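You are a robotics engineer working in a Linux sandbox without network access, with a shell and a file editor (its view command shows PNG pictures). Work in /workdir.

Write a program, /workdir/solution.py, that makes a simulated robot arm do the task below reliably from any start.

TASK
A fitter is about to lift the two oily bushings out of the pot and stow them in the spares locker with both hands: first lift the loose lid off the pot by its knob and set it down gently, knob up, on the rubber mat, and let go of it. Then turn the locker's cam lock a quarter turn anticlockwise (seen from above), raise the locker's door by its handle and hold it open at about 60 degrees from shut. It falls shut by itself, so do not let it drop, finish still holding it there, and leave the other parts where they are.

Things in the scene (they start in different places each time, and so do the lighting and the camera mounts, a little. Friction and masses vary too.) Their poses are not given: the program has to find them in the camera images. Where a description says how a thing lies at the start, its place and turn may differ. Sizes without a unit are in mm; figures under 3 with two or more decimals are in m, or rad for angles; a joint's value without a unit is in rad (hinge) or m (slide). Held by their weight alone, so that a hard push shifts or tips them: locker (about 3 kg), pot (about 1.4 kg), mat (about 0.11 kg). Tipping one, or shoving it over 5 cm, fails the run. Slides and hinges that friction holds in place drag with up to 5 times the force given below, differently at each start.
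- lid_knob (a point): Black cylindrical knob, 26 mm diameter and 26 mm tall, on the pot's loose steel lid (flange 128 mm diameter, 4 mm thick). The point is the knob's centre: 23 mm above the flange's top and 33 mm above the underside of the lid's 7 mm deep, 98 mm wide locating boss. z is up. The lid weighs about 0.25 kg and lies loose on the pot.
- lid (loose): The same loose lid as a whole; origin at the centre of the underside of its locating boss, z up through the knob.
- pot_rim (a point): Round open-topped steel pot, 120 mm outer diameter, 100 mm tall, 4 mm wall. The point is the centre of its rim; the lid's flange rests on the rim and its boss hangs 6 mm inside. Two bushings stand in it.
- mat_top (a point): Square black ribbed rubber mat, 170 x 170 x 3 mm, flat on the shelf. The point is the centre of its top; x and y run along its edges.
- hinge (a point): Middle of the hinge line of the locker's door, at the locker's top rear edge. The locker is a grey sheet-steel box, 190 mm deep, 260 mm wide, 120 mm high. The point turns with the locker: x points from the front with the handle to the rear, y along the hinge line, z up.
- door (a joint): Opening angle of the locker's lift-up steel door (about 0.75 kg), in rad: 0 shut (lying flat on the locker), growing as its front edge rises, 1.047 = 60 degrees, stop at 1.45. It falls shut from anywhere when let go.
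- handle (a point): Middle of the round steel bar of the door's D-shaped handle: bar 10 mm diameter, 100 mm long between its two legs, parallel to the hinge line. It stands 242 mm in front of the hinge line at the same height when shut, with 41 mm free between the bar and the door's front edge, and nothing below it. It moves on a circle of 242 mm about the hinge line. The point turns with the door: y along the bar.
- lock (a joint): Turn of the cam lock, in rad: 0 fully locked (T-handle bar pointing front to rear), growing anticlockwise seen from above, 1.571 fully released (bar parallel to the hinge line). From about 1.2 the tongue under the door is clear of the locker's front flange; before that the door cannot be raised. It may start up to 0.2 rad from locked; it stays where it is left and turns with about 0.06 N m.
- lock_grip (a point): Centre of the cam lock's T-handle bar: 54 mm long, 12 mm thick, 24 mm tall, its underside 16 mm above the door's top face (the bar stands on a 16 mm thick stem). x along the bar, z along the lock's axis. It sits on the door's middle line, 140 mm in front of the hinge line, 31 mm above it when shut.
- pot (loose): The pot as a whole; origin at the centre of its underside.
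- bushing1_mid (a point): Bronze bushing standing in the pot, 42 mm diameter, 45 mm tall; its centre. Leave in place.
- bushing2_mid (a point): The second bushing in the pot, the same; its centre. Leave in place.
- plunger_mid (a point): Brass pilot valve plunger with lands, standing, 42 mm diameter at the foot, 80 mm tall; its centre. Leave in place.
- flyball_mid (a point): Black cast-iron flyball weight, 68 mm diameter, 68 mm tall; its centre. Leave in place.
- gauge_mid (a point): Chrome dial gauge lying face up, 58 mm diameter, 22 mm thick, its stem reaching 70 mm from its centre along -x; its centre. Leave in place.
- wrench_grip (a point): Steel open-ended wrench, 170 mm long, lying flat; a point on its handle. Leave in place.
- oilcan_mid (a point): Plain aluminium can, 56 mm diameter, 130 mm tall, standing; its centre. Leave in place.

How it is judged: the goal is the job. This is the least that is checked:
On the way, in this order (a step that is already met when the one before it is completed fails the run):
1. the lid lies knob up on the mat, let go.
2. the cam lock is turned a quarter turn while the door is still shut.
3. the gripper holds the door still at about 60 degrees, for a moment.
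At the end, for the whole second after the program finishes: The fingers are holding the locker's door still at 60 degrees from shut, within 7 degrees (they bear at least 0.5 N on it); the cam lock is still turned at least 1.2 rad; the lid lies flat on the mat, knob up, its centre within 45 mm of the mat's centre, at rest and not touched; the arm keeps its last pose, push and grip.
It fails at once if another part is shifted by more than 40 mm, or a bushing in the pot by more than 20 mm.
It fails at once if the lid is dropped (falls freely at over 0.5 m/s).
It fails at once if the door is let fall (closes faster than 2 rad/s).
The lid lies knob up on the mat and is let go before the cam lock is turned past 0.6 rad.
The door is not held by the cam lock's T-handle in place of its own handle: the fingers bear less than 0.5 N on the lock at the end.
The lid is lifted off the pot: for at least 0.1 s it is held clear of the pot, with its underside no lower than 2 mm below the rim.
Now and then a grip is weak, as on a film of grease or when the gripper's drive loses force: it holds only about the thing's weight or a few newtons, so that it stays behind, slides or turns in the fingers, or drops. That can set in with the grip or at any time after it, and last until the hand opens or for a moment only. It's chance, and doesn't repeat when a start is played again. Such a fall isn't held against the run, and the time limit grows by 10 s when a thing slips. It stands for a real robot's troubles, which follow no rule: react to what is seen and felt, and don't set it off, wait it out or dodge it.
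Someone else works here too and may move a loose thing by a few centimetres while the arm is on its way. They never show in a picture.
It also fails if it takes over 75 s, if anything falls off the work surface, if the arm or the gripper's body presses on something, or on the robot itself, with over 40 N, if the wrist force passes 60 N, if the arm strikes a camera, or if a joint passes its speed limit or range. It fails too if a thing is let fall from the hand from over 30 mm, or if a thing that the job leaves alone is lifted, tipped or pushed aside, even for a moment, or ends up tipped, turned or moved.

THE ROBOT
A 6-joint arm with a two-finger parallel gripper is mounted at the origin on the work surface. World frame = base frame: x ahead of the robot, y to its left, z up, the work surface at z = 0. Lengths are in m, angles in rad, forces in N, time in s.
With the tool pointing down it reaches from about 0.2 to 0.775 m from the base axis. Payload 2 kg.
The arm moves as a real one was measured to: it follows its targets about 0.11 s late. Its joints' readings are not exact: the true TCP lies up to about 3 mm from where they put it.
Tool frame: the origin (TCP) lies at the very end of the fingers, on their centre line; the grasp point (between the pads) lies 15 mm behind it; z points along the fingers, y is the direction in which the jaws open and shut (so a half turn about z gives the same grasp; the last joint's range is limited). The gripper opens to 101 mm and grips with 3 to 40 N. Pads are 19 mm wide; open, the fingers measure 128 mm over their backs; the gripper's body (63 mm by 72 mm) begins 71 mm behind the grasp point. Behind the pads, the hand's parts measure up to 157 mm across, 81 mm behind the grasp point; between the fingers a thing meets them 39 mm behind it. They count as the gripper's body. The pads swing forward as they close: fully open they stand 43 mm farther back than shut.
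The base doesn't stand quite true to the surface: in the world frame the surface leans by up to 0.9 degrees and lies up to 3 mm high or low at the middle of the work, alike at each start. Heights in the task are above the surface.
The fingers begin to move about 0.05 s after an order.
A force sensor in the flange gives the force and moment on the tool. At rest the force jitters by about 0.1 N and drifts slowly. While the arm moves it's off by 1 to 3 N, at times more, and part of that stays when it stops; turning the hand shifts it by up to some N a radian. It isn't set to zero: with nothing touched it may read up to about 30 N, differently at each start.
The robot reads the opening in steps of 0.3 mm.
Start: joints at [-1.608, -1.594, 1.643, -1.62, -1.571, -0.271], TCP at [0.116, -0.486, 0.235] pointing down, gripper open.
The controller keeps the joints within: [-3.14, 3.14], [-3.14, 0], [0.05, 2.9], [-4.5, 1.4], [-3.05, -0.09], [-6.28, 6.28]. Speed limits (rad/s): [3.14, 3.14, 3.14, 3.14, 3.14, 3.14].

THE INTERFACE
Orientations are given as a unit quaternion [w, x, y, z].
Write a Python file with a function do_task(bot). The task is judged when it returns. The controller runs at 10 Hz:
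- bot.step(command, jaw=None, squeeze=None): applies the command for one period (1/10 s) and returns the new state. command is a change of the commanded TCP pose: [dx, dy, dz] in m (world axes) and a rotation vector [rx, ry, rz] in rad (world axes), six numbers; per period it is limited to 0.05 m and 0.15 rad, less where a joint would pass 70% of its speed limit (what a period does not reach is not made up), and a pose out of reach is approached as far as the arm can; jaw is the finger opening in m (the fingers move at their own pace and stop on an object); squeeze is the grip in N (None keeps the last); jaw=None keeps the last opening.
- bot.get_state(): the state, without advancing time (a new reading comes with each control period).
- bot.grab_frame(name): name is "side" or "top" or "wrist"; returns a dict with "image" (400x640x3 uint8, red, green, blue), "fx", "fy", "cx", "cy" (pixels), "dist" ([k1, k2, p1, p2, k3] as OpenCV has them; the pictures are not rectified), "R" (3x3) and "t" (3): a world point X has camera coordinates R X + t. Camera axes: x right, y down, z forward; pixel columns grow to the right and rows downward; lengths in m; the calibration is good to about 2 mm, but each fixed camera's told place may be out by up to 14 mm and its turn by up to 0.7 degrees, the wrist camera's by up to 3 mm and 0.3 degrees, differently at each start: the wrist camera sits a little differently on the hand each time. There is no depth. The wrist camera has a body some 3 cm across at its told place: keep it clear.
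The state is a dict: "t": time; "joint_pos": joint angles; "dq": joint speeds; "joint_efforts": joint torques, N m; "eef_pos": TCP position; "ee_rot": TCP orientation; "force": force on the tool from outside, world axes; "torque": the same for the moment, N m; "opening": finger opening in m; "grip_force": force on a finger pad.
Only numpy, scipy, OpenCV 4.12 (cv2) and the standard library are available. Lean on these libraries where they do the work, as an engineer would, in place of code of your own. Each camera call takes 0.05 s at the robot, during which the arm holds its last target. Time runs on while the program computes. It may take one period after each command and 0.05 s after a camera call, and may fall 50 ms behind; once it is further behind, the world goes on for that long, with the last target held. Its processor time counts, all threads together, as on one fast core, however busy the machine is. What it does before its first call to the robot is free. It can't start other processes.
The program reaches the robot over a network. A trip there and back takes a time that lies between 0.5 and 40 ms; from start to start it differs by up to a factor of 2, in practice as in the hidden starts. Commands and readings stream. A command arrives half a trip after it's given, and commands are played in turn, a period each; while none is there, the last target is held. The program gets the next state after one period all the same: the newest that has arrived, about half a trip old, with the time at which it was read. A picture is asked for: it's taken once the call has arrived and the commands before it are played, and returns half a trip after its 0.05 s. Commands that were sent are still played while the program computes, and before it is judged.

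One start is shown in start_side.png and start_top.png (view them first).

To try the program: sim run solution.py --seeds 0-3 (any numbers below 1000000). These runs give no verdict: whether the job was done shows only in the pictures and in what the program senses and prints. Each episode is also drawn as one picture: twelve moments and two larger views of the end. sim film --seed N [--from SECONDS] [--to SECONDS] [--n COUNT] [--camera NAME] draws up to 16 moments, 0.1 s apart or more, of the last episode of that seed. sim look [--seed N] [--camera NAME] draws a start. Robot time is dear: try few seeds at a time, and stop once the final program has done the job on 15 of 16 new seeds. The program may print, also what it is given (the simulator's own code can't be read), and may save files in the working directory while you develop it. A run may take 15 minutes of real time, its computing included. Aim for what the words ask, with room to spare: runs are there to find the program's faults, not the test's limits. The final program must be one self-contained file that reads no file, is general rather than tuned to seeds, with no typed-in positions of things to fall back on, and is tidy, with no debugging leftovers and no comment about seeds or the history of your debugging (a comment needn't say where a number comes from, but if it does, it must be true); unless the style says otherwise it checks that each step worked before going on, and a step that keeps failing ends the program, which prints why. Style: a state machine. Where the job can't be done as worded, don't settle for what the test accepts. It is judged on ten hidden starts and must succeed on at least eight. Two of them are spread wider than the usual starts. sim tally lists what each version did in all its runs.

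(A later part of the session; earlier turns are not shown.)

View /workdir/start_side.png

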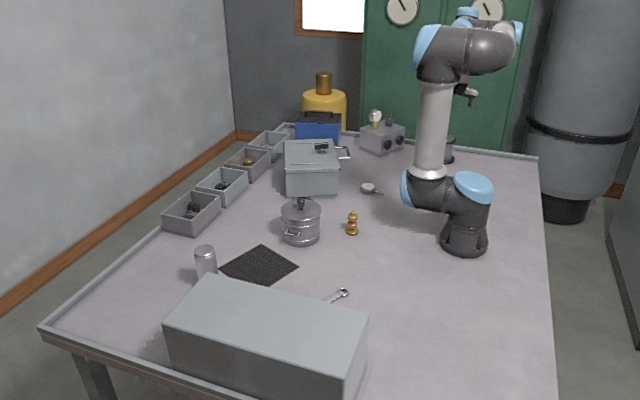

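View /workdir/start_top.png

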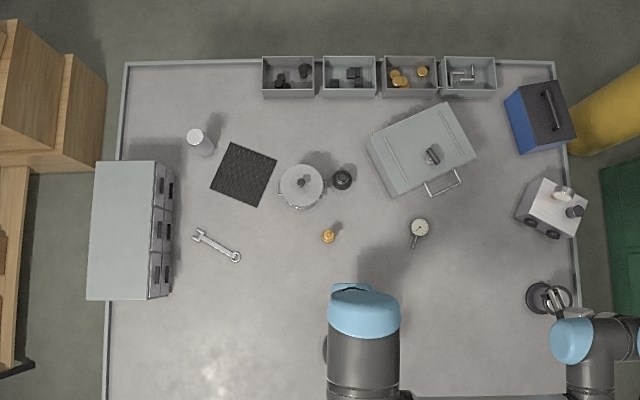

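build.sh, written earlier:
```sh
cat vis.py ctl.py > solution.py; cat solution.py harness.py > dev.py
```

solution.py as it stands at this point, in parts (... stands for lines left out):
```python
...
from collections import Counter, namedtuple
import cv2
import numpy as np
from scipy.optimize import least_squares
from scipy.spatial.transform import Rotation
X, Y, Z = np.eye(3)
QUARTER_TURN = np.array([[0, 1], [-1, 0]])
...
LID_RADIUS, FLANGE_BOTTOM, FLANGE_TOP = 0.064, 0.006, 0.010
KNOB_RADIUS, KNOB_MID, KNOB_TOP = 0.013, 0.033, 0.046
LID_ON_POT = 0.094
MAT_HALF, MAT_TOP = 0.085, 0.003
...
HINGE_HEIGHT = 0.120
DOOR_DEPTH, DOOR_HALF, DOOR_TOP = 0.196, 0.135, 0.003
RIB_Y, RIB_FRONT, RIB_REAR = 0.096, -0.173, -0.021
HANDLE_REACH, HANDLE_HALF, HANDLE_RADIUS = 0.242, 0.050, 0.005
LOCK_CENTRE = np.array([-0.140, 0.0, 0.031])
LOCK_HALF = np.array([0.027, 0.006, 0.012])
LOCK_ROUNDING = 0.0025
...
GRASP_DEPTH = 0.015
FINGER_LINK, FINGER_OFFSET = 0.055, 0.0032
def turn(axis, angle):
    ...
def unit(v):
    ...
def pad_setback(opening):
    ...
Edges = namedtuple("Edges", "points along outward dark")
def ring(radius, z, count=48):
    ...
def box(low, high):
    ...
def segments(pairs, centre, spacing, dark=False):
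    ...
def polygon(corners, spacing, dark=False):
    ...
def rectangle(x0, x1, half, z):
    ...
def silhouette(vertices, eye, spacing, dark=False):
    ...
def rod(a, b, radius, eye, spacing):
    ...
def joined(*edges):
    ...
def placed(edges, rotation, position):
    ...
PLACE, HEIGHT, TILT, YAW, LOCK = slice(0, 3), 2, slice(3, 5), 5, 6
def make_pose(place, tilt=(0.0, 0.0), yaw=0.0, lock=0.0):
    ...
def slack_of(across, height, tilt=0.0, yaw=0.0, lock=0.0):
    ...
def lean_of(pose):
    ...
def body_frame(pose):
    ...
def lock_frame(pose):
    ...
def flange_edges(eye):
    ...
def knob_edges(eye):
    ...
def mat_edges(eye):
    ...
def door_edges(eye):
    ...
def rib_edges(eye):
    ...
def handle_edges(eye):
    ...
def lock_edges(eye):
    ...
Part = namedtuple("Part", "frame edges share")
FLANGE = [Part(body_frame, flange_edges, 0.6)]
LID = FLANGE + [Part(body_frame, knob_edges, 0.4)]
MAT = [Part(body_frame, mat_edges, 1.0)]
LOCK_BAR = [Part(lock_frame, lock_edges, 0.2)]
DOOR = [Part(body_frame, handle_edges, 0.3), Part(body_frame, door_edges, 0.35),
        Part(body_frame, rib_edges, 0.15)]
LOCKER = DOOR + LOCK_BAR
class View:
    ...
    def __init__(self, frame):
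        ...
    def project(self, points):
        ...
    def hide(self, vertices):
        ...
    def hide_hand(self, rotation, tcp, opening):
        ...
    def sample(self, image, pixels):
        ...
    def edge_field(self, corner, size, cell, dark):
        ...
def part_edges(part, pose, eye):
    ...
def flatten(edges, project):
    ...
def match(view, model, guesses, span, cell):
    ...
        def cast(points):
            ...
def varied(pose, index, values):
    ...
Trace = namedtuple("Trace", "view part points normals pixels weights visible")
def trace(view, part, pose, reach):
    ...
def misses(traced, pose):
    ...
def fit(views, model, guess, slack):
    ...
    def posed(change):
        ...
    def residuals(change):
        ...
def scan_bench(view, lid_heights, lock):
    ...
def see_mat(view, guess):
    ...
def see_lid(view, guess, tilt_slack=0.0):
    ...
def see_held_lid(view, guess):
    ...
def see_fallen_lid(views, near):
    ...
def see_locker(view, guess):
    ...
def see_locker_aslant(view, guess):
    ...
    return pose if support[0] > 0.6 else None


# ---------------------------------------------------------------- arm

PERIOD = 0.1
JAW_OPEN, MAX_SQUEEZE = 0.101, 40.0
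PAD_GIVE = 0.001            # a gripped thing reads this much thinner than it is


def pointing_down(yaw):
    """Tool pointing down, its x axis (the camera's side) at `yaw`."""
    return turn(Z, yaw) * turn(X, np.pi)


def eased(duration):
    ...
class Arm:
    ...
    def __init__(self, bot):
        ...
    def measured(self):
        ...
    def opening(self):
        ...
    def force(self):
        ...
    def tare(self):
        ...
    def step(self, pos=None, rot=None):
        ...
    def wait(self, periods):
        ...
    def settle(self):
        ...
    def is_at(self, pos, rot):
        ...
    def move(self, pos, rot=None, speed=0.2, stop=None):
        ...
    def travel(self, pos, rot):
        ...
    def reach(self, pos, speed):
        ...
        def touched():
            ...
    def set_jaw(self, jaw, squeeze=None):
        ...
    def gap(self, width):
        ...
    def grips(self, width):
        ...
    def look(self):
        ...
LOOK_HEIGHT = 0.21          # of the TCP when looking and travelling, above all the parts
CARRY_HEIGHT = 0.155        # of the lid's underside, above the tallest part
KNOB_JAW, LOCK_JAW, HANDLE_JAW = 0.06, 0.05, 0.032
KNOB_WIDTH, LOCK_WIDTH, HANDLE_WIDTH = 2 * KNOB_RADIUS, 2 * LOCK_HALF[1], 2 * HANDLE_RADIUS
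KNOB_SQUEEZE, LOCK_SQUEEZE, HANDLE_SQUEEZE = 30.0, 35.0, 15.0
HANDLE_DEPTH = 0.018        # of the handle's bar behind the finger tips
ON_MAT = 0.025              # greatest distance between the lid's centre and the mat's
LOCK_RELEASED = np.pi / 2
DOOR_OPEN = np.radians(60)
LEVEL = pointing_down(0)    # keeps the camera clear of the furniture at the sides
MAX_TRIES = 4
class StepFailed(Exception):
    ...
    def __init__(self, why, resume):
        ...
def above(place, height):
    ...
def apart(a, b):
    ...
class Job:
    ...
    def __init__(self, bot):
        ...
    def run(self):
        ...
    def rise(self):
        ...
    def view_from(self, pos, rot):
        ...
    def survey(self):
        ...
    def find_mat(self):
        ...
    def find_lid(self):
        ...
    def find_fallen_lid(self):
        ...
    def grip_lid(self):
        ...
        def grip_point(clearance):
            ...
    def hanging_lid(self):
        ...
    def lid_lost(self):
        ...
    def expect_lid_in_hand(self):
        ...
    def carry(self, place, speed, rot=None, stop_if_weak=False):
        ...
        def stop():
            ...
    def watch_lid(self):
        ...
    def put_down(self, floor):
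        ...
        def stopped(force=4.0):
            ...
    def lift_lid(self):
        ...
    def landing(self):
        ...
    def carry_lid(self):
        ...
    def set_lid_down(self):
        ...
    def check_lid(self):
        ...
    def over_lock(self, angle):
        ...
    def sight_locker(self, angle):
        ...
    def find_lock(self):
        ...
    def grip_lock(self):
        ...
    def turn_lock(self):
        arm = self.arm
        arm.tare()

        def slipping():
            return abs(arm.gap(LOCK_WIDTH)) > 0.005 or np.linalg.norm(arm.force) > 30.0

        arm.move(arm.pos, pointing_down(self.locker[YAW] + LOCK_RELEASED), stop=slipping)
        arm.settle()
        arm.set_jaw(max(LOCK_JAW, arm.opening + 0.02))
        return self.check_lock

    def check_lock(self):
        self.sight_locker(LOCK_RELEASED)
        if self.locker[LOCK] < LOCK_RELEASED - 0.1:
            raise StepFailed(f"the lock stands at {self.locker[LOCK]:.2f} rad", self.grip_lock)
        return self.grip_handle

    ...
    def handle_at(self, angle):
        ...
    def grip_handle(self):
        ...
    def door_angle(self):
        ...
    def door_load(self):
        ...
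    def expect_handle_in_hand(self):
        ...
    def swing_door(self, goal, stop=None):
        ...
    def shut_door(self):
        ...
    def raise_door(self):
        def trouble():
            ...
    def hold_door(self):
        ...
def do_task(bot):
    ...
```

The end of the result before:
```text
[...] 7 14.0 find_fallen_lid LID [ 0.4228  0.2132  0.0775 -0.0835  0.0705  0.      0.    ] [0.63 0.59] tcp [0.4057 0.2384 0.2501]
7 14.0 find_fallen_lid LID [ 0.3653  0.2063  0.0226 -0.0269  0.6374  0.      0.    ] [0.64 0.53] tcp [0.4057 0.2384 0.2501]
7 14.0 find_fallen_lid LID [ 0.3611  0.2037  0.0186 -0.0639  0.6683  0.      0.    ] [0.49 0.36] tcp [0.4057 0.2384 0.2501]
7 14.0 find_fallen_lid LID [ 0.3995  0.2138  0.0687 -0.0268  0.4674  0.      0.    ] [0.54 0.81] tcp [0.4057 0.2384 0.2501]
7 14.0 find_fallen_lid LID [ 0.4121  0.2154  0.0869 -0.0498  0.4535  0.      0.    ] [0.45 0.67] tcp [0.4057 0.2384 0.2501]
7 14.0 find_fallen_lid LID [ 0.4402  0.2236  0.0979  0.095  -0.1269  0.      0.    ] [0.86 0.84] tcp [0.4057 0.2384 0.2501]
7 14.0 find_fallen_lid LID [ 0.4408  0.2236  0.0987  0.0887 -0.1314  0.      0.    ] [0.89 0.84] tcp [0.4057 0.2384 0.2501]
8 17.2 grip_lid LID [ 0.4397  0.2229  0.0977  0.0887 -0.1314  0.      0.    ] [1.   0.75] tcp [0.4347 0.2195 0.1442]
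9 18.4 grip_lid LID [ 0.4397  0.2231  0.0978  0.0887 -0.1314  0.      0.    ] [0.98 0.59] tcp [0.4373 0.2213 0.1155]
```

```bash
cd /workdir; python3 - <<'E'
s=open('ctl.py').read()
s=s.replace("pointing_down(self.locker[YAW] + LOCK_RELEASED), stop=slipping","pointing_down(self.locker[YAW] + LOCK_RELEASED + PAD_TWIST), stop=slipping")
s=s.replace("PAD_GIVE = 0.001            # a gripped thing reads this much thinner than it is\n","PAD_GIVE = 0.001            # a gripped thing reads this much thinner than it is\nPAD_TWIST = 0.03            # a stiff thing lags the turning pads by about this angle\n")
open('ctl.py','w').write(s)
E
sh build.sh
cat > verify.py <<'E'
import sys,pickle,numpy as np,cv2,solution as V,dbg
from scipy.spatial.transform import Rotation as Ro
ims=[]
for fn in sys.argv[1:]:
    L=pickle.load(open(fn,'rb'));p=[p for k,m,p,su in L['fits'] if m=='LOCK_BAR' and L['frames'][k][1]=='check_lock'][-1]
    v=V.View(L['frames'][-1][2]);R,h=V.body_frame(p)
    def bar(q,a=np.radians(60)):
        Rd=R*V.turn(V.Y,a);return Rd*V.turn(V.Z,p[6]),h+Rd.apply(V.LOCK_CENTRE)+q[:3]
    M=[V.Part(bar,V.lock_edges,1)];q,_=V.match(v,M,[V.make_pose([0,0,0.])],.015,.001) if 0 else (V.make_pose([0,0,0.]),0)
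    for i in range(2): q,su=V.fit([v],M,q,V.slack_of(.002,.002))
    x,_,z=R.inv().apply(bar(q)[1]-h);print(fn,'door by T-handle in picture: %.1f deg'%np.degrees(np.arctan2(z,-x)-np.arctan2(.031,.14)),su)
    rim=[V.Part(V.body_frame,lambda e:V.polygon(V.rectangle(-.19,0,.13,0),.004),1)]
    a=dbg.draw(V,v,[(M,q),(rim,p)]);t0,t1=L['frames'][0][2]['image'],L['frames'][-3][2]['image']
    ims+=[a,np.clip(cv2.absdiff(cv2.GaussianBlur(t0,(0,0),.8),cv2.GaussianBlur(t1,(0,0),.8))*4.,0,255).astype('u1')]
dbg.sheet(ims,2)
E
python3 verify.py data/run_225061270.pkl data/run_225189135.pkl data/run_225228501.pkl; cat solution.py; awk 'length>120' solution.py
```

View /workdir/m.png

```text
data/run_225061270.pkl door by T-handle in picture: 60.6 deg [0.975]
data/run_225189135.pkl door by T-handle in picture: 60.1 deg [0.9375]
data/run_225228501.pkl door by T-handle in picture: 60.6 deg [0.675]
"""Lid onto the mat, cam lock released, locker door held open at 60 degrees.

The top camera gives rough places, the wrist camera exact ones (edge models of the parts are
matched and then fitted to the pictures), and a state machine does and checks each step.
"""
from collections import Counter, namedtuple

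import cv2
import numpy as np
from scipy.optimize import least_squares
from scipy.spatial.transform import Rotation

X, Y, Z = np.eye(3)
QUARTER_TURN = np.array([[0, 1], [-1, 0]])

# Lid: heights over the underside of its boss.
LID_RADIUS, FLANGE_BOTTOM, FLANGE_TOP = 0.064, 0.006, 0.010
KNOB_RADIUS, KNOB_MID, KNOB_TOP = 0.013, 0.033, 0.046
LID_ON_POT = 0.094
MAT_HALF, MAT_TOP = 0.085, 0.003
# Locker: origin in the middle of the hinge line, x to the rear.
HINGE_HEIGHT = 0.120
DOOR_DEPTH, DOOR_HALF, DOOR_TOP = 0.196, 0.135, 0.003
RIB_Y, RIB_FRONT, RIB_REAR = 0.096, -0.173, -0.021
HANDLE_REACH, HANDLE_HALF, HANDLE_RADIUS = 0.242, 0.050, 0.005
LOCK_CENTRE = np.array([-0.140, 0.0, 0.031])
LOCK_HALF = np.array([0.027, 0.006, 0.012])
LOCK_ROUNDING = 0.0025
# Gripper.
GRASP_DEPTH = 0.015
FINGER_LINK, FINGER_OFFSET = 0.055, 0.0032


def turn(axis, angle):
    return Rotation.from_rotvec(np.asarray(axis) * angle)


def unit(v):
    return v / (np.linalg.norm(v, axis=-1, keepdims=True) + 1e-12)


def pad_setback(opening):
    """How far the finger tips stand behind the TCP at this opening."""
    reach = min(opening / 2 + FINGER_OFFSET, FINGER_LINK)
    return FINGER_LINK - np.sqrt(FINGER_LINK ** 2 - reach ** 2)


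# ---------------------------------------------------------------- shapes

# Points on edges, with the edge's direction and the direction out of the part.
# `dark` says that the part is darker than what lies around it.
Edges = namedtuple("Edges", "points along outward dark")


def ring(radius, z, count=48):
    a = np.linspace(0, 2 * np.pi, count, endpoint=False)
    return np.c_[radius * np.cos(a), radius * np.sin(a), np.full(count, z)]


def box(low, high):
    return np.array([[x, y, z] for x in (low[0], high[0]) for y in (low[1], high[1])
                     for z in (low[2], high[2])])


def segments(pairs, centre, spacing, dark=False):
    points, along = [], []
    for a, b in np.asarray(pairs, float):
        count = max(1, int(round(np.linalg.norm(b - a) / spacing)))
        points.append(a + np.outer((np.arange(count) + 0.5) / count, b - a))
        along.append(np.tile(unit(b - a), (count, 1)))
    points, along = np.vstack(points), np.vstack(along)
    out = points - centre
    out -= along * np.sum(out * along, axis=1, keepdims=True)
    return Edges(points, along, unit(out), dark)


def polygon(corners, spacing, dark=False):
    corners = np.asarray(corners, float)
    return segments(np.stack([corners, np.roll(corners, -1, 0)], 1), corners.mean(0), spacing, dark)


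def rectangle(x0, x1, half, z):
    return [[x0, -half, z], [x1, -half, z], [x1, half, z], [x0, half, z]]


def silhouette(vertices, eye, spacing, dark=False):
    """The outline of a convex body as seen from `eye`."""
    facing, _ = Rotation.align_vectors([Z], [unit(vertices.mean(0) - eye)])
    rays = facing.apply(vertices - eye)
    hull = cv2.convexHull(np.float32(1000 * rays[:, :2] / rays[:, 2:]), returnPoints=False)
    return polygon(vertices[hull.ravel()], spacing, dark)


def rod(a, b, radius, eye, spacing):
    """The two long sides of a round bar as seen from `eye`."""
    a, b = np.array(a), np.array(b)
    side = radius * unit(np.cross(b - a, (a + b) / 2 - eye))
    return segments([(a + side, b + side), (a - side, b - side)], (a + b) / 2, spacing)


def joined(*edges):
    return Edges(*(np.vstack([e[i] for e in edges]) for i in range(3)), edges[0].dark)


def placed(edges, rotation, position):
    return Edges(rotation.apply(edges.points) + position, rotation.apply(edges.along),
                 rotation.apply(edges.outward), edges.dark)


# A thing's pose is an array: place (3), tilt about x and y, yaw, and the turn of the locker's lock.
PLACE, HEIGHT, TILT, YAW, LOCK = slice(0, 3), 2, slice(3, 5), 5, 6


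def make_pose(place, tilt=(0.0, 0.0), yaw=0.0, lock=0.0):
    return np.r_[place, tilt, yaw, lock]


def slack_of(across, height, tilt=0.0, yaw=0.0, lock=0.0):
    """How far each entry of a guessed pose may be out; a fit keeps those that are zero."""
    return make_pose([across, across, height], (tilt, tilt), yaw, lock)


def lean_of(pose):
    return Rotation.from_rotvec([*pose[TILT], 0.0])


def body_frame(pose):
    return lean_of(pose) * turn(Z, pose[YAW]), pose[PLACE]


def lock_frame(pose):
    rotation, place = body_frame(pose)
    return rotation * turn(Z, pose[LOCK]), place + rotation.apply(LOCK_CENTRE)


def flange_edges(eye):
    rims = np.vstack([ring(LID_RADIUS, FLANGE_TOP, 72), ring(LID_RADIUS, FLANGE_BOTTOM, 72)])
    return silhouette(rims, eye, 0.006)


def knob_edges(eye):
    return polygon(ring(KNOB_RADIUS, KNOB_TOP - 0.001, 32), 0.003, dark=True)


def mat_edges(eye):
    return polygon(rectangle(-MAT_HALF, MAT_HALF, MAT_HALF, MAT_TOP), 0.005, dark=True)


def door_edges(eye):
    return polygon(rectangle(-DOOR_DEPTH, 0.002, DOOR_HALF, DOOR_TOP), 0.006)


def rib_edges(eye):
    top = DOOR_TOP + 0.001
    return joined(*(rod([RIB_FRONT, y, top], [RIB_REAR, y, top], 0.004, 100 * Z, 0.008)
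                    for y in (-RIB_Y, RIB_Y)))


def handle_edges(eye):
    bar = rod([-HANDLE_REACH, 0.005 - HANDLE_HALF, 0], [-HANDLE_REACH, HANDLE_HALF - 0.005, 0],
              HANDLE_RADIUS, eye, 0.004)
    legs = (rod([0.005 - HANDLE_REACH, y, 0], [-DOOR_DEPTH - 0.006, y, 0], HANDLE_RADIUS, eye, 0.004)
            for y in (-HANDLE_HALF, HANDLE_HALF))
    return joined(bar, *legs)


def lock_edges(eye):
    inner = LOCK_HALF - LOCK_ROUNDING - 0.0004      # the dark bar looks a little slimmer than it is
    core = box(-inner, inner)
    facing, _ = Rotation.align_vectors([unit(eye)], [Z])
    rounded = core[:, None] + facing.apply(ring(LOCK_ROUNDING, 0, 8))
    return silhouette(rounded.reshape(-1, 3), eye, 0.002, dark=True)


# A model is a list of parts: the frame a part sits in, its edges, and its share in a match.
Part = namedtuple("Part", "frame edges share")
FLANGE = [Part(body_frame, flange_edges, 0.6)]
LID = FLANGE + [Part(body_frame, knob_edges, 0.4)]
MAT = [Part(body_frame, mat_edges, 1.0)]
LOCK_BAR = [Part(lock_frame, lock_edges, 0.2)]
DOOR = [Part(body_frame, handle_edges, 0.3), Part(body_frame, door_edges, 0.35),
        Part(body_frame, rib_edges, 0.15)]
LOCKER = DOOR + LOCK_BAR


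# ---------------------------------------------------------------- vision

class View:
    """One calibrated picture, with a mask of the pixels that show the scene."""

    def __init__(self, frame):
        self.K = np.array([[frame["fx"], 0, frame["cx"]], [0, frame["fy"], frame["cy"]], [0, 0, 1]])
        self.dist = np.asarray(frame["dist"], float)
        self.R, self.t = np.asarray(frame["R"], float), np.asarray(frame["t"], float)
        self.eye = -self.R.T @ self.t
        self.image = np.log(frame["image"].astype(np.float32) + 20)
        self.grey = cv2.GaussianBlur(np.float32(frame["image"]).mean(2) + 20, (0, 0), 0.7)
        self.clear = np.zeros(self.grey.shape, np.uint8)
        self.clear[3:-3, 3:-3] = 1

    def project(self, points):
        local = points @ self.R.T + self.t
        local[:, 2] = np.maximum(local[:, 2], 0.01)
        local[:, :2] = np.clip(local[:, :2], -1.6 * local[:, 2:], 1.6 * local[:, 2:])
        return cv2.projectPoints(local, np.zeros(3), np.zeros(3), self.K, self.dist)[0][:, 0]

    def hide(self, vertices):
        """Masks out a convex body."""
        hull = cv2.convexHull(np.int32(np.round(self.project(vertices))))
        cv2.fillConvexPoly(self.clear, hull, 0)
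        cv2.polylines(self.clear, [hull], True, 0, 9)

    def hide_hand(self, rotation, tcp, opening):
        half, tip = opening / 2, -pad_setback(opening)
        bodies = [box([-0.03, -0.036, -0.13], [0.03, 0.036, -0.112])]
        for side in (np.array([1, 1, 1]), np.array([1, -1, 1])):
            pad = box([-0.010, half, tip - 0.032], [0.010, half + 0.014, tip])
            knuckle = box([-0.012, half + 0.004, tip - 0.045], [0.012, half + 0.016, tip - 0.028])
            elbow = box([-0.017, half + 0.010, tip - 0.062], [0.017, half + 0.029, tip - 0.045])
            root = box([-0.017, 0.002, -0.115], [0.017, 0.028, -0.088])
            bodies += [pad * side, np.vstack([knuckle, elbow, root]) * side]
        for body in bodies:
            self.hide(rotation.apply(body) + tcp)

    def sample(self, image, pixels):
        pixels = np.float32(pixels)
        return cv2.remap(image, pixels[..., 0], pixels[..., 1], cv2.INTER_LINEAR)

    def edge_field(self, corner, size, cell, dark):
        """Edge directions on a level grid; `corner` is its first cell, columns run along x."""
        to_camera = np.c_[self.R[:, :2] * cell, self.R @ corner + self.t]
        grid = np.dstack(cv2.initUndistortRectifyMap(
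            self.K, self.dist, None, np.linalg.inv(to_camera), size, cv2.CV_32FC1))
        plane = cv2.GaussianBlur(self.sample(self.image, grid), (0, 0), 0.8)
        clear = cv2.erode(self.sample(self.clear, grid), np.ones((5, 5), np.uint8))
        gx, gy = (cv2.Sobel(plane, cv2.CV_32F, *d, scale=1 / 8) for d in ((1, 0), (0, 1)))
        if dark:
            field = np.dstack([gx.mean(2), gy.mean(2)])
            norm = np.sqrt((field ** 2).sum(2) + 0.06 ** 2)
        else:
            # Doubled angles, so that an edge counts whichever side is brighter.
            field = np.dstack([(gx * gx - gy * gy).mean(2), (2 * gx * gy).mean(2)])
            norm = (gx * gx + gy * gy).mean(2) + 0.012 ** 2
        return cv2.GaussianBlur(field * (clear / norm)[..., None], (0, 0), 0.7)


def part_edges(part, pose, eye):
    """A part's edges in its own frame, as seen from the world point `eye`."""
    rotation, place = part.frame(pose)
    return part.edges(rotation.inv().apply(eye - place))


def flatten(edges, project):
    """The edges' points and outward normals in the plane that `project` maps to."""
    points = project(edges.points)
    normals = unit(project(edges.points + 1e-3 * edges.along) - points) @ QUARTER_TURN
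    outward = project(edges.points + 1e-3 * edges.outward) - points
    return points, normals * np.where(np.sum(normals * outward, axis=1, keepdims=True) < 0, -1, 1)


def match(view, model, guesses, span, cell):
    """Slides each guessed pose by up to `span` in x and y; returns the best pose and its score.

    The guesses share one place and differ in their angles.
    """
    centre = guesses[0][PLACE]
    slide = np.int32(np.ceil(np.broadcast_to(span, 2) / cell))
    outlines = [[placed(part_edges(part, pose, view.eye), *part.frame(pose)) for pose in guesses]
                for part in model]
    scores = np.zeros((len(guesses), 2 * slide[1] + 1, 2 * slide[0] + 1), np.float32)
    for part, turned in zip(model, outlines):
        level = turned[0].points[:, 2].mean()

        def cast(points):
            rays = points - view.eye
            return (view.eye + rays * (level - view.eye[2]) / rays[:, 2:])[:, :2]

        cells = [np.int32(np.round((cast(e.points) - centre[:2]) / cell)) for e in turned]
        low, high = np.vstack(cells).min(0), np.vstack(cells).max(0)
        corner = np.r_[centre[:2] + (low - slide) * cell, level]
        size = high - low + 2 * slide + 1
        field = view.edge_field(corner, (int(size[0]), int(size[1])), cell, turned[0].dark)
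        for score, edges, at in zip(scores, turned, cells):
            _, normals = flatten(edges, cast)
            angle = np.arctan2(normals[:, 1], normals[:, 0]) * (1 if edges.dark else 2)
            template = np.zeros((*(high - low + 1)[::-1], 2), np.float32)
            np.add.at(template, tuple((at - low).T[::-1]), np.c_[np.cos(angle), np.sin(angle)])
            score += cv2.matchTemplate(field, template, cv2.TM_CCORR) * (part.share / len(at))
    best, row, column = np.unravel_index(scores.argmax(), scores.shape)
    pose = guesses[best].copy()
    pose[:2] += (np.array([column, row]) - slide) * cell
    return pose, float(scores.max() / sum(part.share for part in model))


def varied(pose, index, values):
    poses = np.tile(pose, (len(values), 1))
    poses[:, index] = values
    return poses


Trace = namedtuple("Trace", "view part points normals pixels weights visible")


def trace(view, part, pose, reach):
    """Looks for the picture's edge up to `reach` pixels to each side of the part's outline."""
    local = part_edges(part, pose, view.eye)
    edges = placed(local, *part.frame(pose))
    pixels, normals = flatten(edges, view.project)
    offsets = np.arange(-reach - 1, reach + 1.01, 0.5)
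    lines = pixels[:, None] + offsets[None, :, None] * normals[:, None]
    sideways = (normals @ QUARTER_TURN)[:, None]
    profile = np.mean([view.sample(view.grey, lines + k * sideways) for k in (-1.5, 0, 1.5)], axis=0)
    slope = (profile[:, 2:] - profile[:, :-2]) / (profile.mean(1, keepdims=True) + 1)
    slope, offsets = (slope if edges.dark else np.abs(slope)), offsets[1:-1]
    inner = slope[:, 1:-1]
    peaks = inner * ((inner >= slope[:, :-2]) & (inner > slope[:, 2:]))
    best = 1 + np.argmax(peaks * np.exp(-0.5 * (offsets[1:-1] / reach) ** 2), axis=1)
    rows = np.arange(len(best))
    before, strength, after = (slope[rows, best + k] for k in (-1, 0, 1))
    shift = offsets[best] + 0.25 * (before - after) / np.minimum(before - 2 * strength + after, -1e-6)
    visible = view.sample(view.clear, lines).min(1) > 0
    found = visible & (peaks[rows, best - 1] > (0.03 if edges.dark else 0.01))
    weights = np.sqrt(np.minimum(strength[found] / (0.10 if edges.dark else 0.05), 1))
    return Trace(view, part, local.points[found], normals[found],
                 (pixels + shift[:, None] * normals)[found], weights, visible)


def misses(traced, pose):
    """Distances in pixels between the traced edges and the model's."""
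    if not len(traced.points):
        return np.zeros(0)
    rotation, place = traced.part.frame(pose)
    pixels = traced.view.project(rotation.apply(traced.points) + place)
    return np.sum((pixels - traced.pixels) * traced.normals, axis=1)


def fit(views, model, guess, slack):
    """Fits a model to the pictures' edges, starting from `guess`.

    Returns the pose and, for each part, the share of its visible outline that was found.
    """
    free = np.flatnonzero(slack)

    def posed(change):
        pose = guess.copy()
        pose[free] += change * slack[free]
        return pose

    def residuals(change):
        pose = posed(change)
        miss = np.concatenate([misses(t, pose) for t in traces])
        return np.r_[weights * np.sign(miss) * scale * np.sqrt(np.log1p((miss / scale) ** 2)), change]
< truncated lines 356-672 >
...d)
        if lid is None:
            raise StepFailed("the lid is not lying as expected", self.find_fallen_lid)
        self.lid = lid
        return self.grip_lid

    def find_fallen_lid(self):
        self.lid_fallen = True
        near = self.lid[:2]
        views = [self.view_from(above(near - [back, 0], LOOK_HEIGHT + 0.04), LEVEL) for back in (0.03, 0.10)]
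        lid = see_fallen_lid(views, near)
        if lid is None:
            raise StepFailed("no lid with its knob upwards in view", self.survey)
        if np.linalg.norm(lid[TILT]) > 0.8:
            raise StepFailed("the lid leans too steeply to be gripped", self.find_fallen_lid)
        self.lid = lid
        on_mat = apart(lid, self.mat) < ON_MAT and lid[HEIGHT] < 0.012 and np.linalg.norm(lid[TILT]) < 0.06
        return self.check_lid if on_mat else self.grip_lid

    def grip_lid(self):
        """Comes down the knob's axis, checking just above it and at it that the lid has stayed."""
        arm, lean = self.arm, lean_of(self.lid)
        again = self.find_fallen_lid if self.lid_fallen else self.find_lid

        def grip_point(clearance):
            return self.lid[PLACE] + lean.apply(Z) * (KNOB_MID - GRASP_DEPTH + clearance)

        arm.jaw = KNOB_JAW
        stages = [(0.028, 0.1), (0.0, 0.04)]
        if self.lid_fallen:
            # It may lie among other things: come down from high up, and slowly.
            clearance = (LOOK_HEIGHT - 0.03 - grip_point(0)[2]) / lean.apply(Z)[2]
            arm.travel(grip_point(clearance), lean * LEVEL)
            stages = [(0.028, 0.05), (0.0, 0.03)]
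        for clearance, speed in stages:
            if not arm.reach(grip_point(clearance), speed):
                raise StepFailed("the fingers met something on the way to the knob", again)
            expected, lid = self.lid, see_lid(arm.look(), self.lid)
            if lid is not None:
                self.lid = lid
            if lid is None or apart(lid, expected) > 0.006:
                raise StepFailed("the lid is no longer where it was", again)
        arm.set_jaw(0.0, KNOB_SQUEEZE)
        if not arm.grips(KNOB_WIDTH):
            arm.set_jaw(KNOB_JAW)
            raise StepFailed("no firm grip on the knob", again)
        self.lid_in_hand = arm.rot.inv().apply(self.lid[PLACE] - arm.pos) * [1, 0, 1]
        if self.pot is None:
            self.pot = self.lid[:2]
        return self.lift_lid

    def hanging_lid(self):
        return self.arm.pos + self.arm.rot.apply(self.lid_in_hand)

    def lid_lost(self):
        return self.arm.gap(KNOB_WIDTH) < -0.005

    def expect_lid_in_hand(self):
        if self.lid_lost():
            self.lid = make_pose(self.hanging_lid())
            raise StepFailed("the lid slipped out of the fingers", self.find_fallen_lid)

    def carry(self, place, speed, rot=None, stop_if_weak=False):
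        """Moves the lid's origin to `place`, squeezing harder if the grip weakens."""
        arm = self.arm

        def stop():
            weak = not arm.grips(KNOB_WIDTH)
            if weak:
                arm.squeeze = MAX_SQUEEZE
            return self.lid_lost() or (weak and stop_if_weak)

        arrived = arm.move(place + arm.pos - self.hanging_lid(), rot, speed, stop)
        self.expect_lid_in_hand()
        return arrived

    def watch_lid(self):
        """Looks at how the lid hangs; returns the picture and whether the grip is holding."""
        arm = self.arm
        arm.settle()
        self.expect_lid_in_hand()
        view, expected = arm.look(), self.hanging_lid()
        lid = see_held_lid(view, make_pose(expected))
        if lid is None:
            return view, False
        self.lid_in_hand = arm.rot.inv().apply(lid[PLACE] - arm.pos)
        return view, expected[2] - lid[HEIGHT] < 0.005 and arm.grips(KNOB_WIDTH)

    def put_down(self, floor):
        """Lowers the lid until it is felt to rest, at about height `floor`, and lets go."""
        arm = self.arm
        arm.tare()

        def stopped(force=4.0):
            return arm.force[2] > force or self.lid_lost()

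        gap = self.hanging_lid()[2] - floor
        if gap > 0.004:
            arm.move(arm.pos - (gap - 0.004) * Z, speed=0.035, stop=stopped)
        felt = 0
        while felt < 2:
            if self.hanging_lid()[2] < floor - 0.02:
                raise StepFailed("felt nothing under the lid", self.carry_lid)
            # After the first touch the hand stops, and the lid's weight must stay off it.
            felt = felt + 1 if stopped(1.5 if felt else 4.0) else 0
            arm.step(above(arm.pos, arm.measured()[0][2]) if felt else arm.pos - 0.0006 * Z)
        self.expect_lid_in_hand()
        self.lid = make_pose(above(self.hanging_lid(), floor))
        arm.set_jaw(KNOB_JAW)

    def lift_lid(self):
        """Lifts straight up; a slipping lid is put back, if it lay flat, to be gripped afresh."""
        lean = np.linalg.norm(self.lid[TILT])
        lay_flat = lean < 0.06
        lifted = self.carry(above(self.lid, CARRY_HEIGHT + LID_RADIUS * np.sin(lean)), 0.07, stop_if_weak=lay_flat)
        if lean > 0:
            self.carry(self.hanging_lid(), 0.07, LEVEL)
        _, holding = self.watch_lid()
        if lay_flat and not (lifted and holding):
            self.put_down(self.lid[HEIGHT])
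            raise StepFailed("the grip on the lid was failing, so it was put back", self.find_lid)
        return self.carry_lid

    def landing(self):
        """The middle of the mat, or a little off it if the pot's handles could be in the way."""
        away = self.mat[:2] - self.pot
        return self.mat[:2] + unit(away) * np.clip(0.175 - np.linalg.norm(away), 0, 0.015)

    def carry_lid(self):
        """Brings the lid to just over the mat, checking there that the mat has stayed."""
        if self.hanging_lid()[2] < CARRY_HEIGHT - 0.01:
            self.carry(above(self.hanging_lid(), CARRY_HEIGHT), 0.1)
        self.carry(above(self.landing(), CARRY_HEIGHT), 0.15)
        for _ in range(3):
            self.carry(above(self.landing(), self.mat[HEIGHT] + 0.035), 0.12)
            view, _ = self.watch_lid()
            view.hide(ring(LID_RADIUS + 0.002, FLANGE_TOP) + self.hanging_lid())
            mat = see_mat(view, self.mat)
            if mat is None or apart(mat, self.mat) < 0.008:
                break
            self.mat = mat
        return self.set_lid_down

    def set_lid_down(self):
        self.put_down(self.mat[HEIGHT] + MAT_TOP)
        return self.check_lid

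    def check_lid(self):
        view = self.view_from(above(self.lid, LOOK_HEIGHT), LEVEL)
        lid = see_lid(view, self.lid, tilt_slack=0.1)
        if lid is None or np.linalg.norm(lid[TILT]) > 0.12:
            raise StepFailed("the lid does not lie flat on the mat", self.find_fallen_lid)
        view.hide(ring(LID_RADIUS + 0.002, FLANGE_TOP) + lid[PLACE])
        mat = see_mat(view, self.mat)
        self.lid, self.mat = make_pose(lid[PLACE]), self.mat if mat is None else mat
        if apart(self.lid, self.mat) > ON_MAT:
            raise StepFailed("the lid is off the middle of the mat", self.find_lid)
        self.lid_placed = True
        return self.find_lock

    # ---- lock

    def over_lock(self, angle):
        """The hand's pose above the lock, ready for its T-handle turned to `angle`."""
        return above(lock_frame(self.locker)[1], LOOK_HEIGHT), pointing_down(self.locker[YAW] + angle)

    def sight_locker(self, angle):
        """Looks at the locker from above; returns how far the lock is from where it was expected."""
        locker = see_locker(self.view_from(*self.over_lock(angle)), self.locker)
        if locker is None:
            raise StepFailed("the shut locker is not in view", self.survey)
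        locker[PLACE] -= self.arm.rot.apply(self.camera_error)
        change = lock_frame(locker)[1] - lock_frame(self.locker)[1]
        self.locker = locker
        return change[:2]

    def find_lock(self):
        """Two looks, with the hand turned between them, cancel the camera's mounting error."""
        arm = self.arm
        self.sight_locker(LOCK_RELEASED)
        first = arm.rot
        change = self.sight_locker(min(self.locker[LOCK], 0.3))
        if np.linalg.norm(change) > 0.010:
            raise StepFailed("the locker is no longer where it was", self.find_lock)
        error = np.r_[np.linalg.solve((arm.rot.as_matrix() - first.as_matrix())[:2, :2], change), 0]
        self.camera_error += error
        self.locker[PLACE] -= arm.rot.apply(error)
        return self.grip_lock

    def grip_lock(self):
        arm = self.arm
        arm.jaw = LOCK_JAW
        arm.travel(*self.over_lock(self.locker[LOCK]))
        centre = lock_frame(self.locker)[1]
        for height, speed in ((0.016, 0.15), (-LOCK_HALF[2], 0.04)):
            if not arm.reach(centre + height * Z, speed):
                raise StepFailed("the fingers met something on the way to the lock", self.find_lock)
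        arm.set_jaw(0.0, LOCK_SQUEEZE)
        if not arm.grips(LOCK_WIDTH):
            arm.set_jaw(LOCK_JAW)
            raise StepFailed("no firm grip on the T-handle", self.find_lock)
        return self.turn_lock

    def turn_lock(self):
        arm = self.arm
        arm.tare()

        def slipping():
            return abs(arm.gap(LOCK_WIDTH)) > 0.005 or np.linalg.norm(arm.force) > 30.0

        arm.move(arm.pos, pointing_down(self.locker[YAW] + LOCK_RELEASED + PAD_TWIST), stop=slipping)
        arm.settle()
        arm.set_jaw(max(LOCK_JAW, arm.opening + 0.02))
        return self.check_lock

    def check_lock(self):
        self.sight_locker(LOCK_RELEASED)
        if self.locker[LOCK] < LOCK_RELEASED - 0.1:
            raise StepFailed(f"the lock stands at {self.locker[LOCK]:.2f} rad", self.grip_lock)
        return self.grip_handle

    # ---- door

    def handle_at(self, angle):
        rotation, hinge = body_frame(self.locker)
        return hinge + rotation.apply(HANDLE_REACH * np.array([-np.cos(angle), 0, np.sin(angle)]))

    def grip_handle(self):
        """Takes the bar with the hand leaning back, so that the door's weight rests on a pad."""
        arm = self.arm
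        arm.jaw = HANDLE_JAW
        # The nearer the handle is to the base, the less room the wrist has to lean.
        lean = np.radians(np.interp(np.linalg.norm(self.handle_at(0)[:2]), [0.33, 0.39], [18, 30]))
        rot = turn(body_frame(self.locker)[0].apply(Y), -lean) * pointing_down(self.locker[YAW] + np.pi / 2)
        forward, across = rot.apply(Z), rot.apply(Y)
        arm.travel(self.handle_at(0) - 0.03 * forward, rot)
        locker = see_locker_aslant(arm.look(), self.locker)
        if locker is not None:
            change = locker[PLACE] - rot.apply(self.camera_error) - self.locker[PLACE]
            if np.linalg.norm(change) > 0.018:
                raise StepFailed("the handle is no longer where it was", self.check_lock)
            # Aim a hair high: the lower pad then lifts the door, where the upper would press on it.
            self.locker[PLACE] += across * (change @ across + 0.001)
        if not arm.reach(self.handle_at(0) + HANDLE_DEPTH * forward, 0.045):
            raise StepFailed("the fingers met something on the way to the handle", self.check_lock)

        # Close lightly and, if one pad meets the bar first, shift the hand to centre it.
        arm.tare()
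        arm.set_jaw(0.0, 5.0)
        if arm.gap(HANDLE_WIDTH) > 0.002:
            shift = across * np.sign(arm.force @ across) * min(arm.gap(HANDLE_WIDTH) / 2, 0.006)
            self.locker[PLACE] += shift
            arm.move(arm.pos + shift)
        arm.set_jaw(0.0, HANDLE_SQUEEZE)
        if not arm.grips(HANDLE_WIDTH):
            arm.set_jaw(HANDLE_JAW)
            raise StepFailed("no firm grip on the handle", self.check_lock)
        self.door, self.give = 0.0, np.zeros(3)
        return self.raise_door

    def door_angle(self):
        """The door's angle, from where the arm holds its handle."""
        (rotation, hinge), (pos, rot) = body_frame(self.locker), self.arm.measured()
        x, _, z = rotation.inv().apply(pos - HANDLE_DEPTH * rot.apply(Z) - hinge)
        return np.arctan2(z, -x)

    def door_load(self):
        """The door's resistance to rising, and the rest of the force on the hand."""
        rising = unit(self.handle_at(self.door + 0.01) - self.handle_at(self.door - 0.01))
        load = -self.arm.force @ rising
        return load, self.arm.force + load * rising

    def expect_handle_in_hand(self):
        if self.arm.gap(HANDLE_WIDTH) < -0.005:
            self.arm.wait(5)
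            raise StepFailed("the handle slipped out of the fingers", self.check_lock)

    def swing_door(self, goal, stop=None):
        """Follows the handle's arc, yielding to forces across it; False if `stop()` ended it."""
        arm, start = self.arm, self.door
        for u in eased(0.8 + abs(goal - start) / 0.35):
            _, strain = self.door_load()
            self.give += unit(strain) * np.clip(np.linalg.norm(strain) - 3.0, 0, 8) * 5e-5
            self.give = unit(self.give) * min(np.linalg.norm(self.give), 0.004)
            self.door = start + u * (goal - start)
            arm.step(self.handle_at(self.door) + HANDLE_DEPTH * arm.rot.apply(Z) + self.give)
            self.expect_handle_in_hand()
            if stop and stop():
                return False
        return True

    def shut_door(self):
        self.swing_door(0.0, stop=lambda: self.door < 0.05 and self.door_load()[0] < -1.0)
        self.arm.settle()
        self.arm.set_jaw(HANDLE_JAW)

    def raise_door(self):
        def trouble():
            # Higher up the bar lies on the lower pad, where even a weak grip carries it.
            weak = self.door < 0.4 and not self.arm.grips(HANDLE_WIDTH)
            return weak or self.door_load()[0] > 13.0

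        if not self.swing_door(DOOR_OPEN, stop=trouble):
            why = "the door is stuck" if self.arm.grips(HANDLE_WIDTH) else "the grip on the handle is failing"
            self.shut_door()
            raise StepFailed(why, self.check_lock)
        return self.hold_door

    def hold_door(self):
        """Ends the job once the grip has stayed firm for a second; renews a weak one in place."""
        arm = self.arm
        for _ in range(3):
            arm.settle()
            firm = []
            for _ in range(10):
                arm.step()
                self.expect_handle_in_hand()
                firm.append(arm.grips(HANDLE_WIDTH))
            if abs(self.door_angle() - DOOR_OPEN) > np.radians(3):
                break
            if all(firm):
                return None
            print(f"{arm.state['t']:.1f} s, hold_door: gripping afresh while the door rests on the lower pad")
            arm.set_jaw(HANDLE_JAW)
            arm.set_jaw(0.0)
        self.shut_door()
        raise StepFailed("the door is not held firmly at its angle", self.check_lock)


def do_task(bot):
    cv2.setNumThreads(1)
    Job(bot).run()
```

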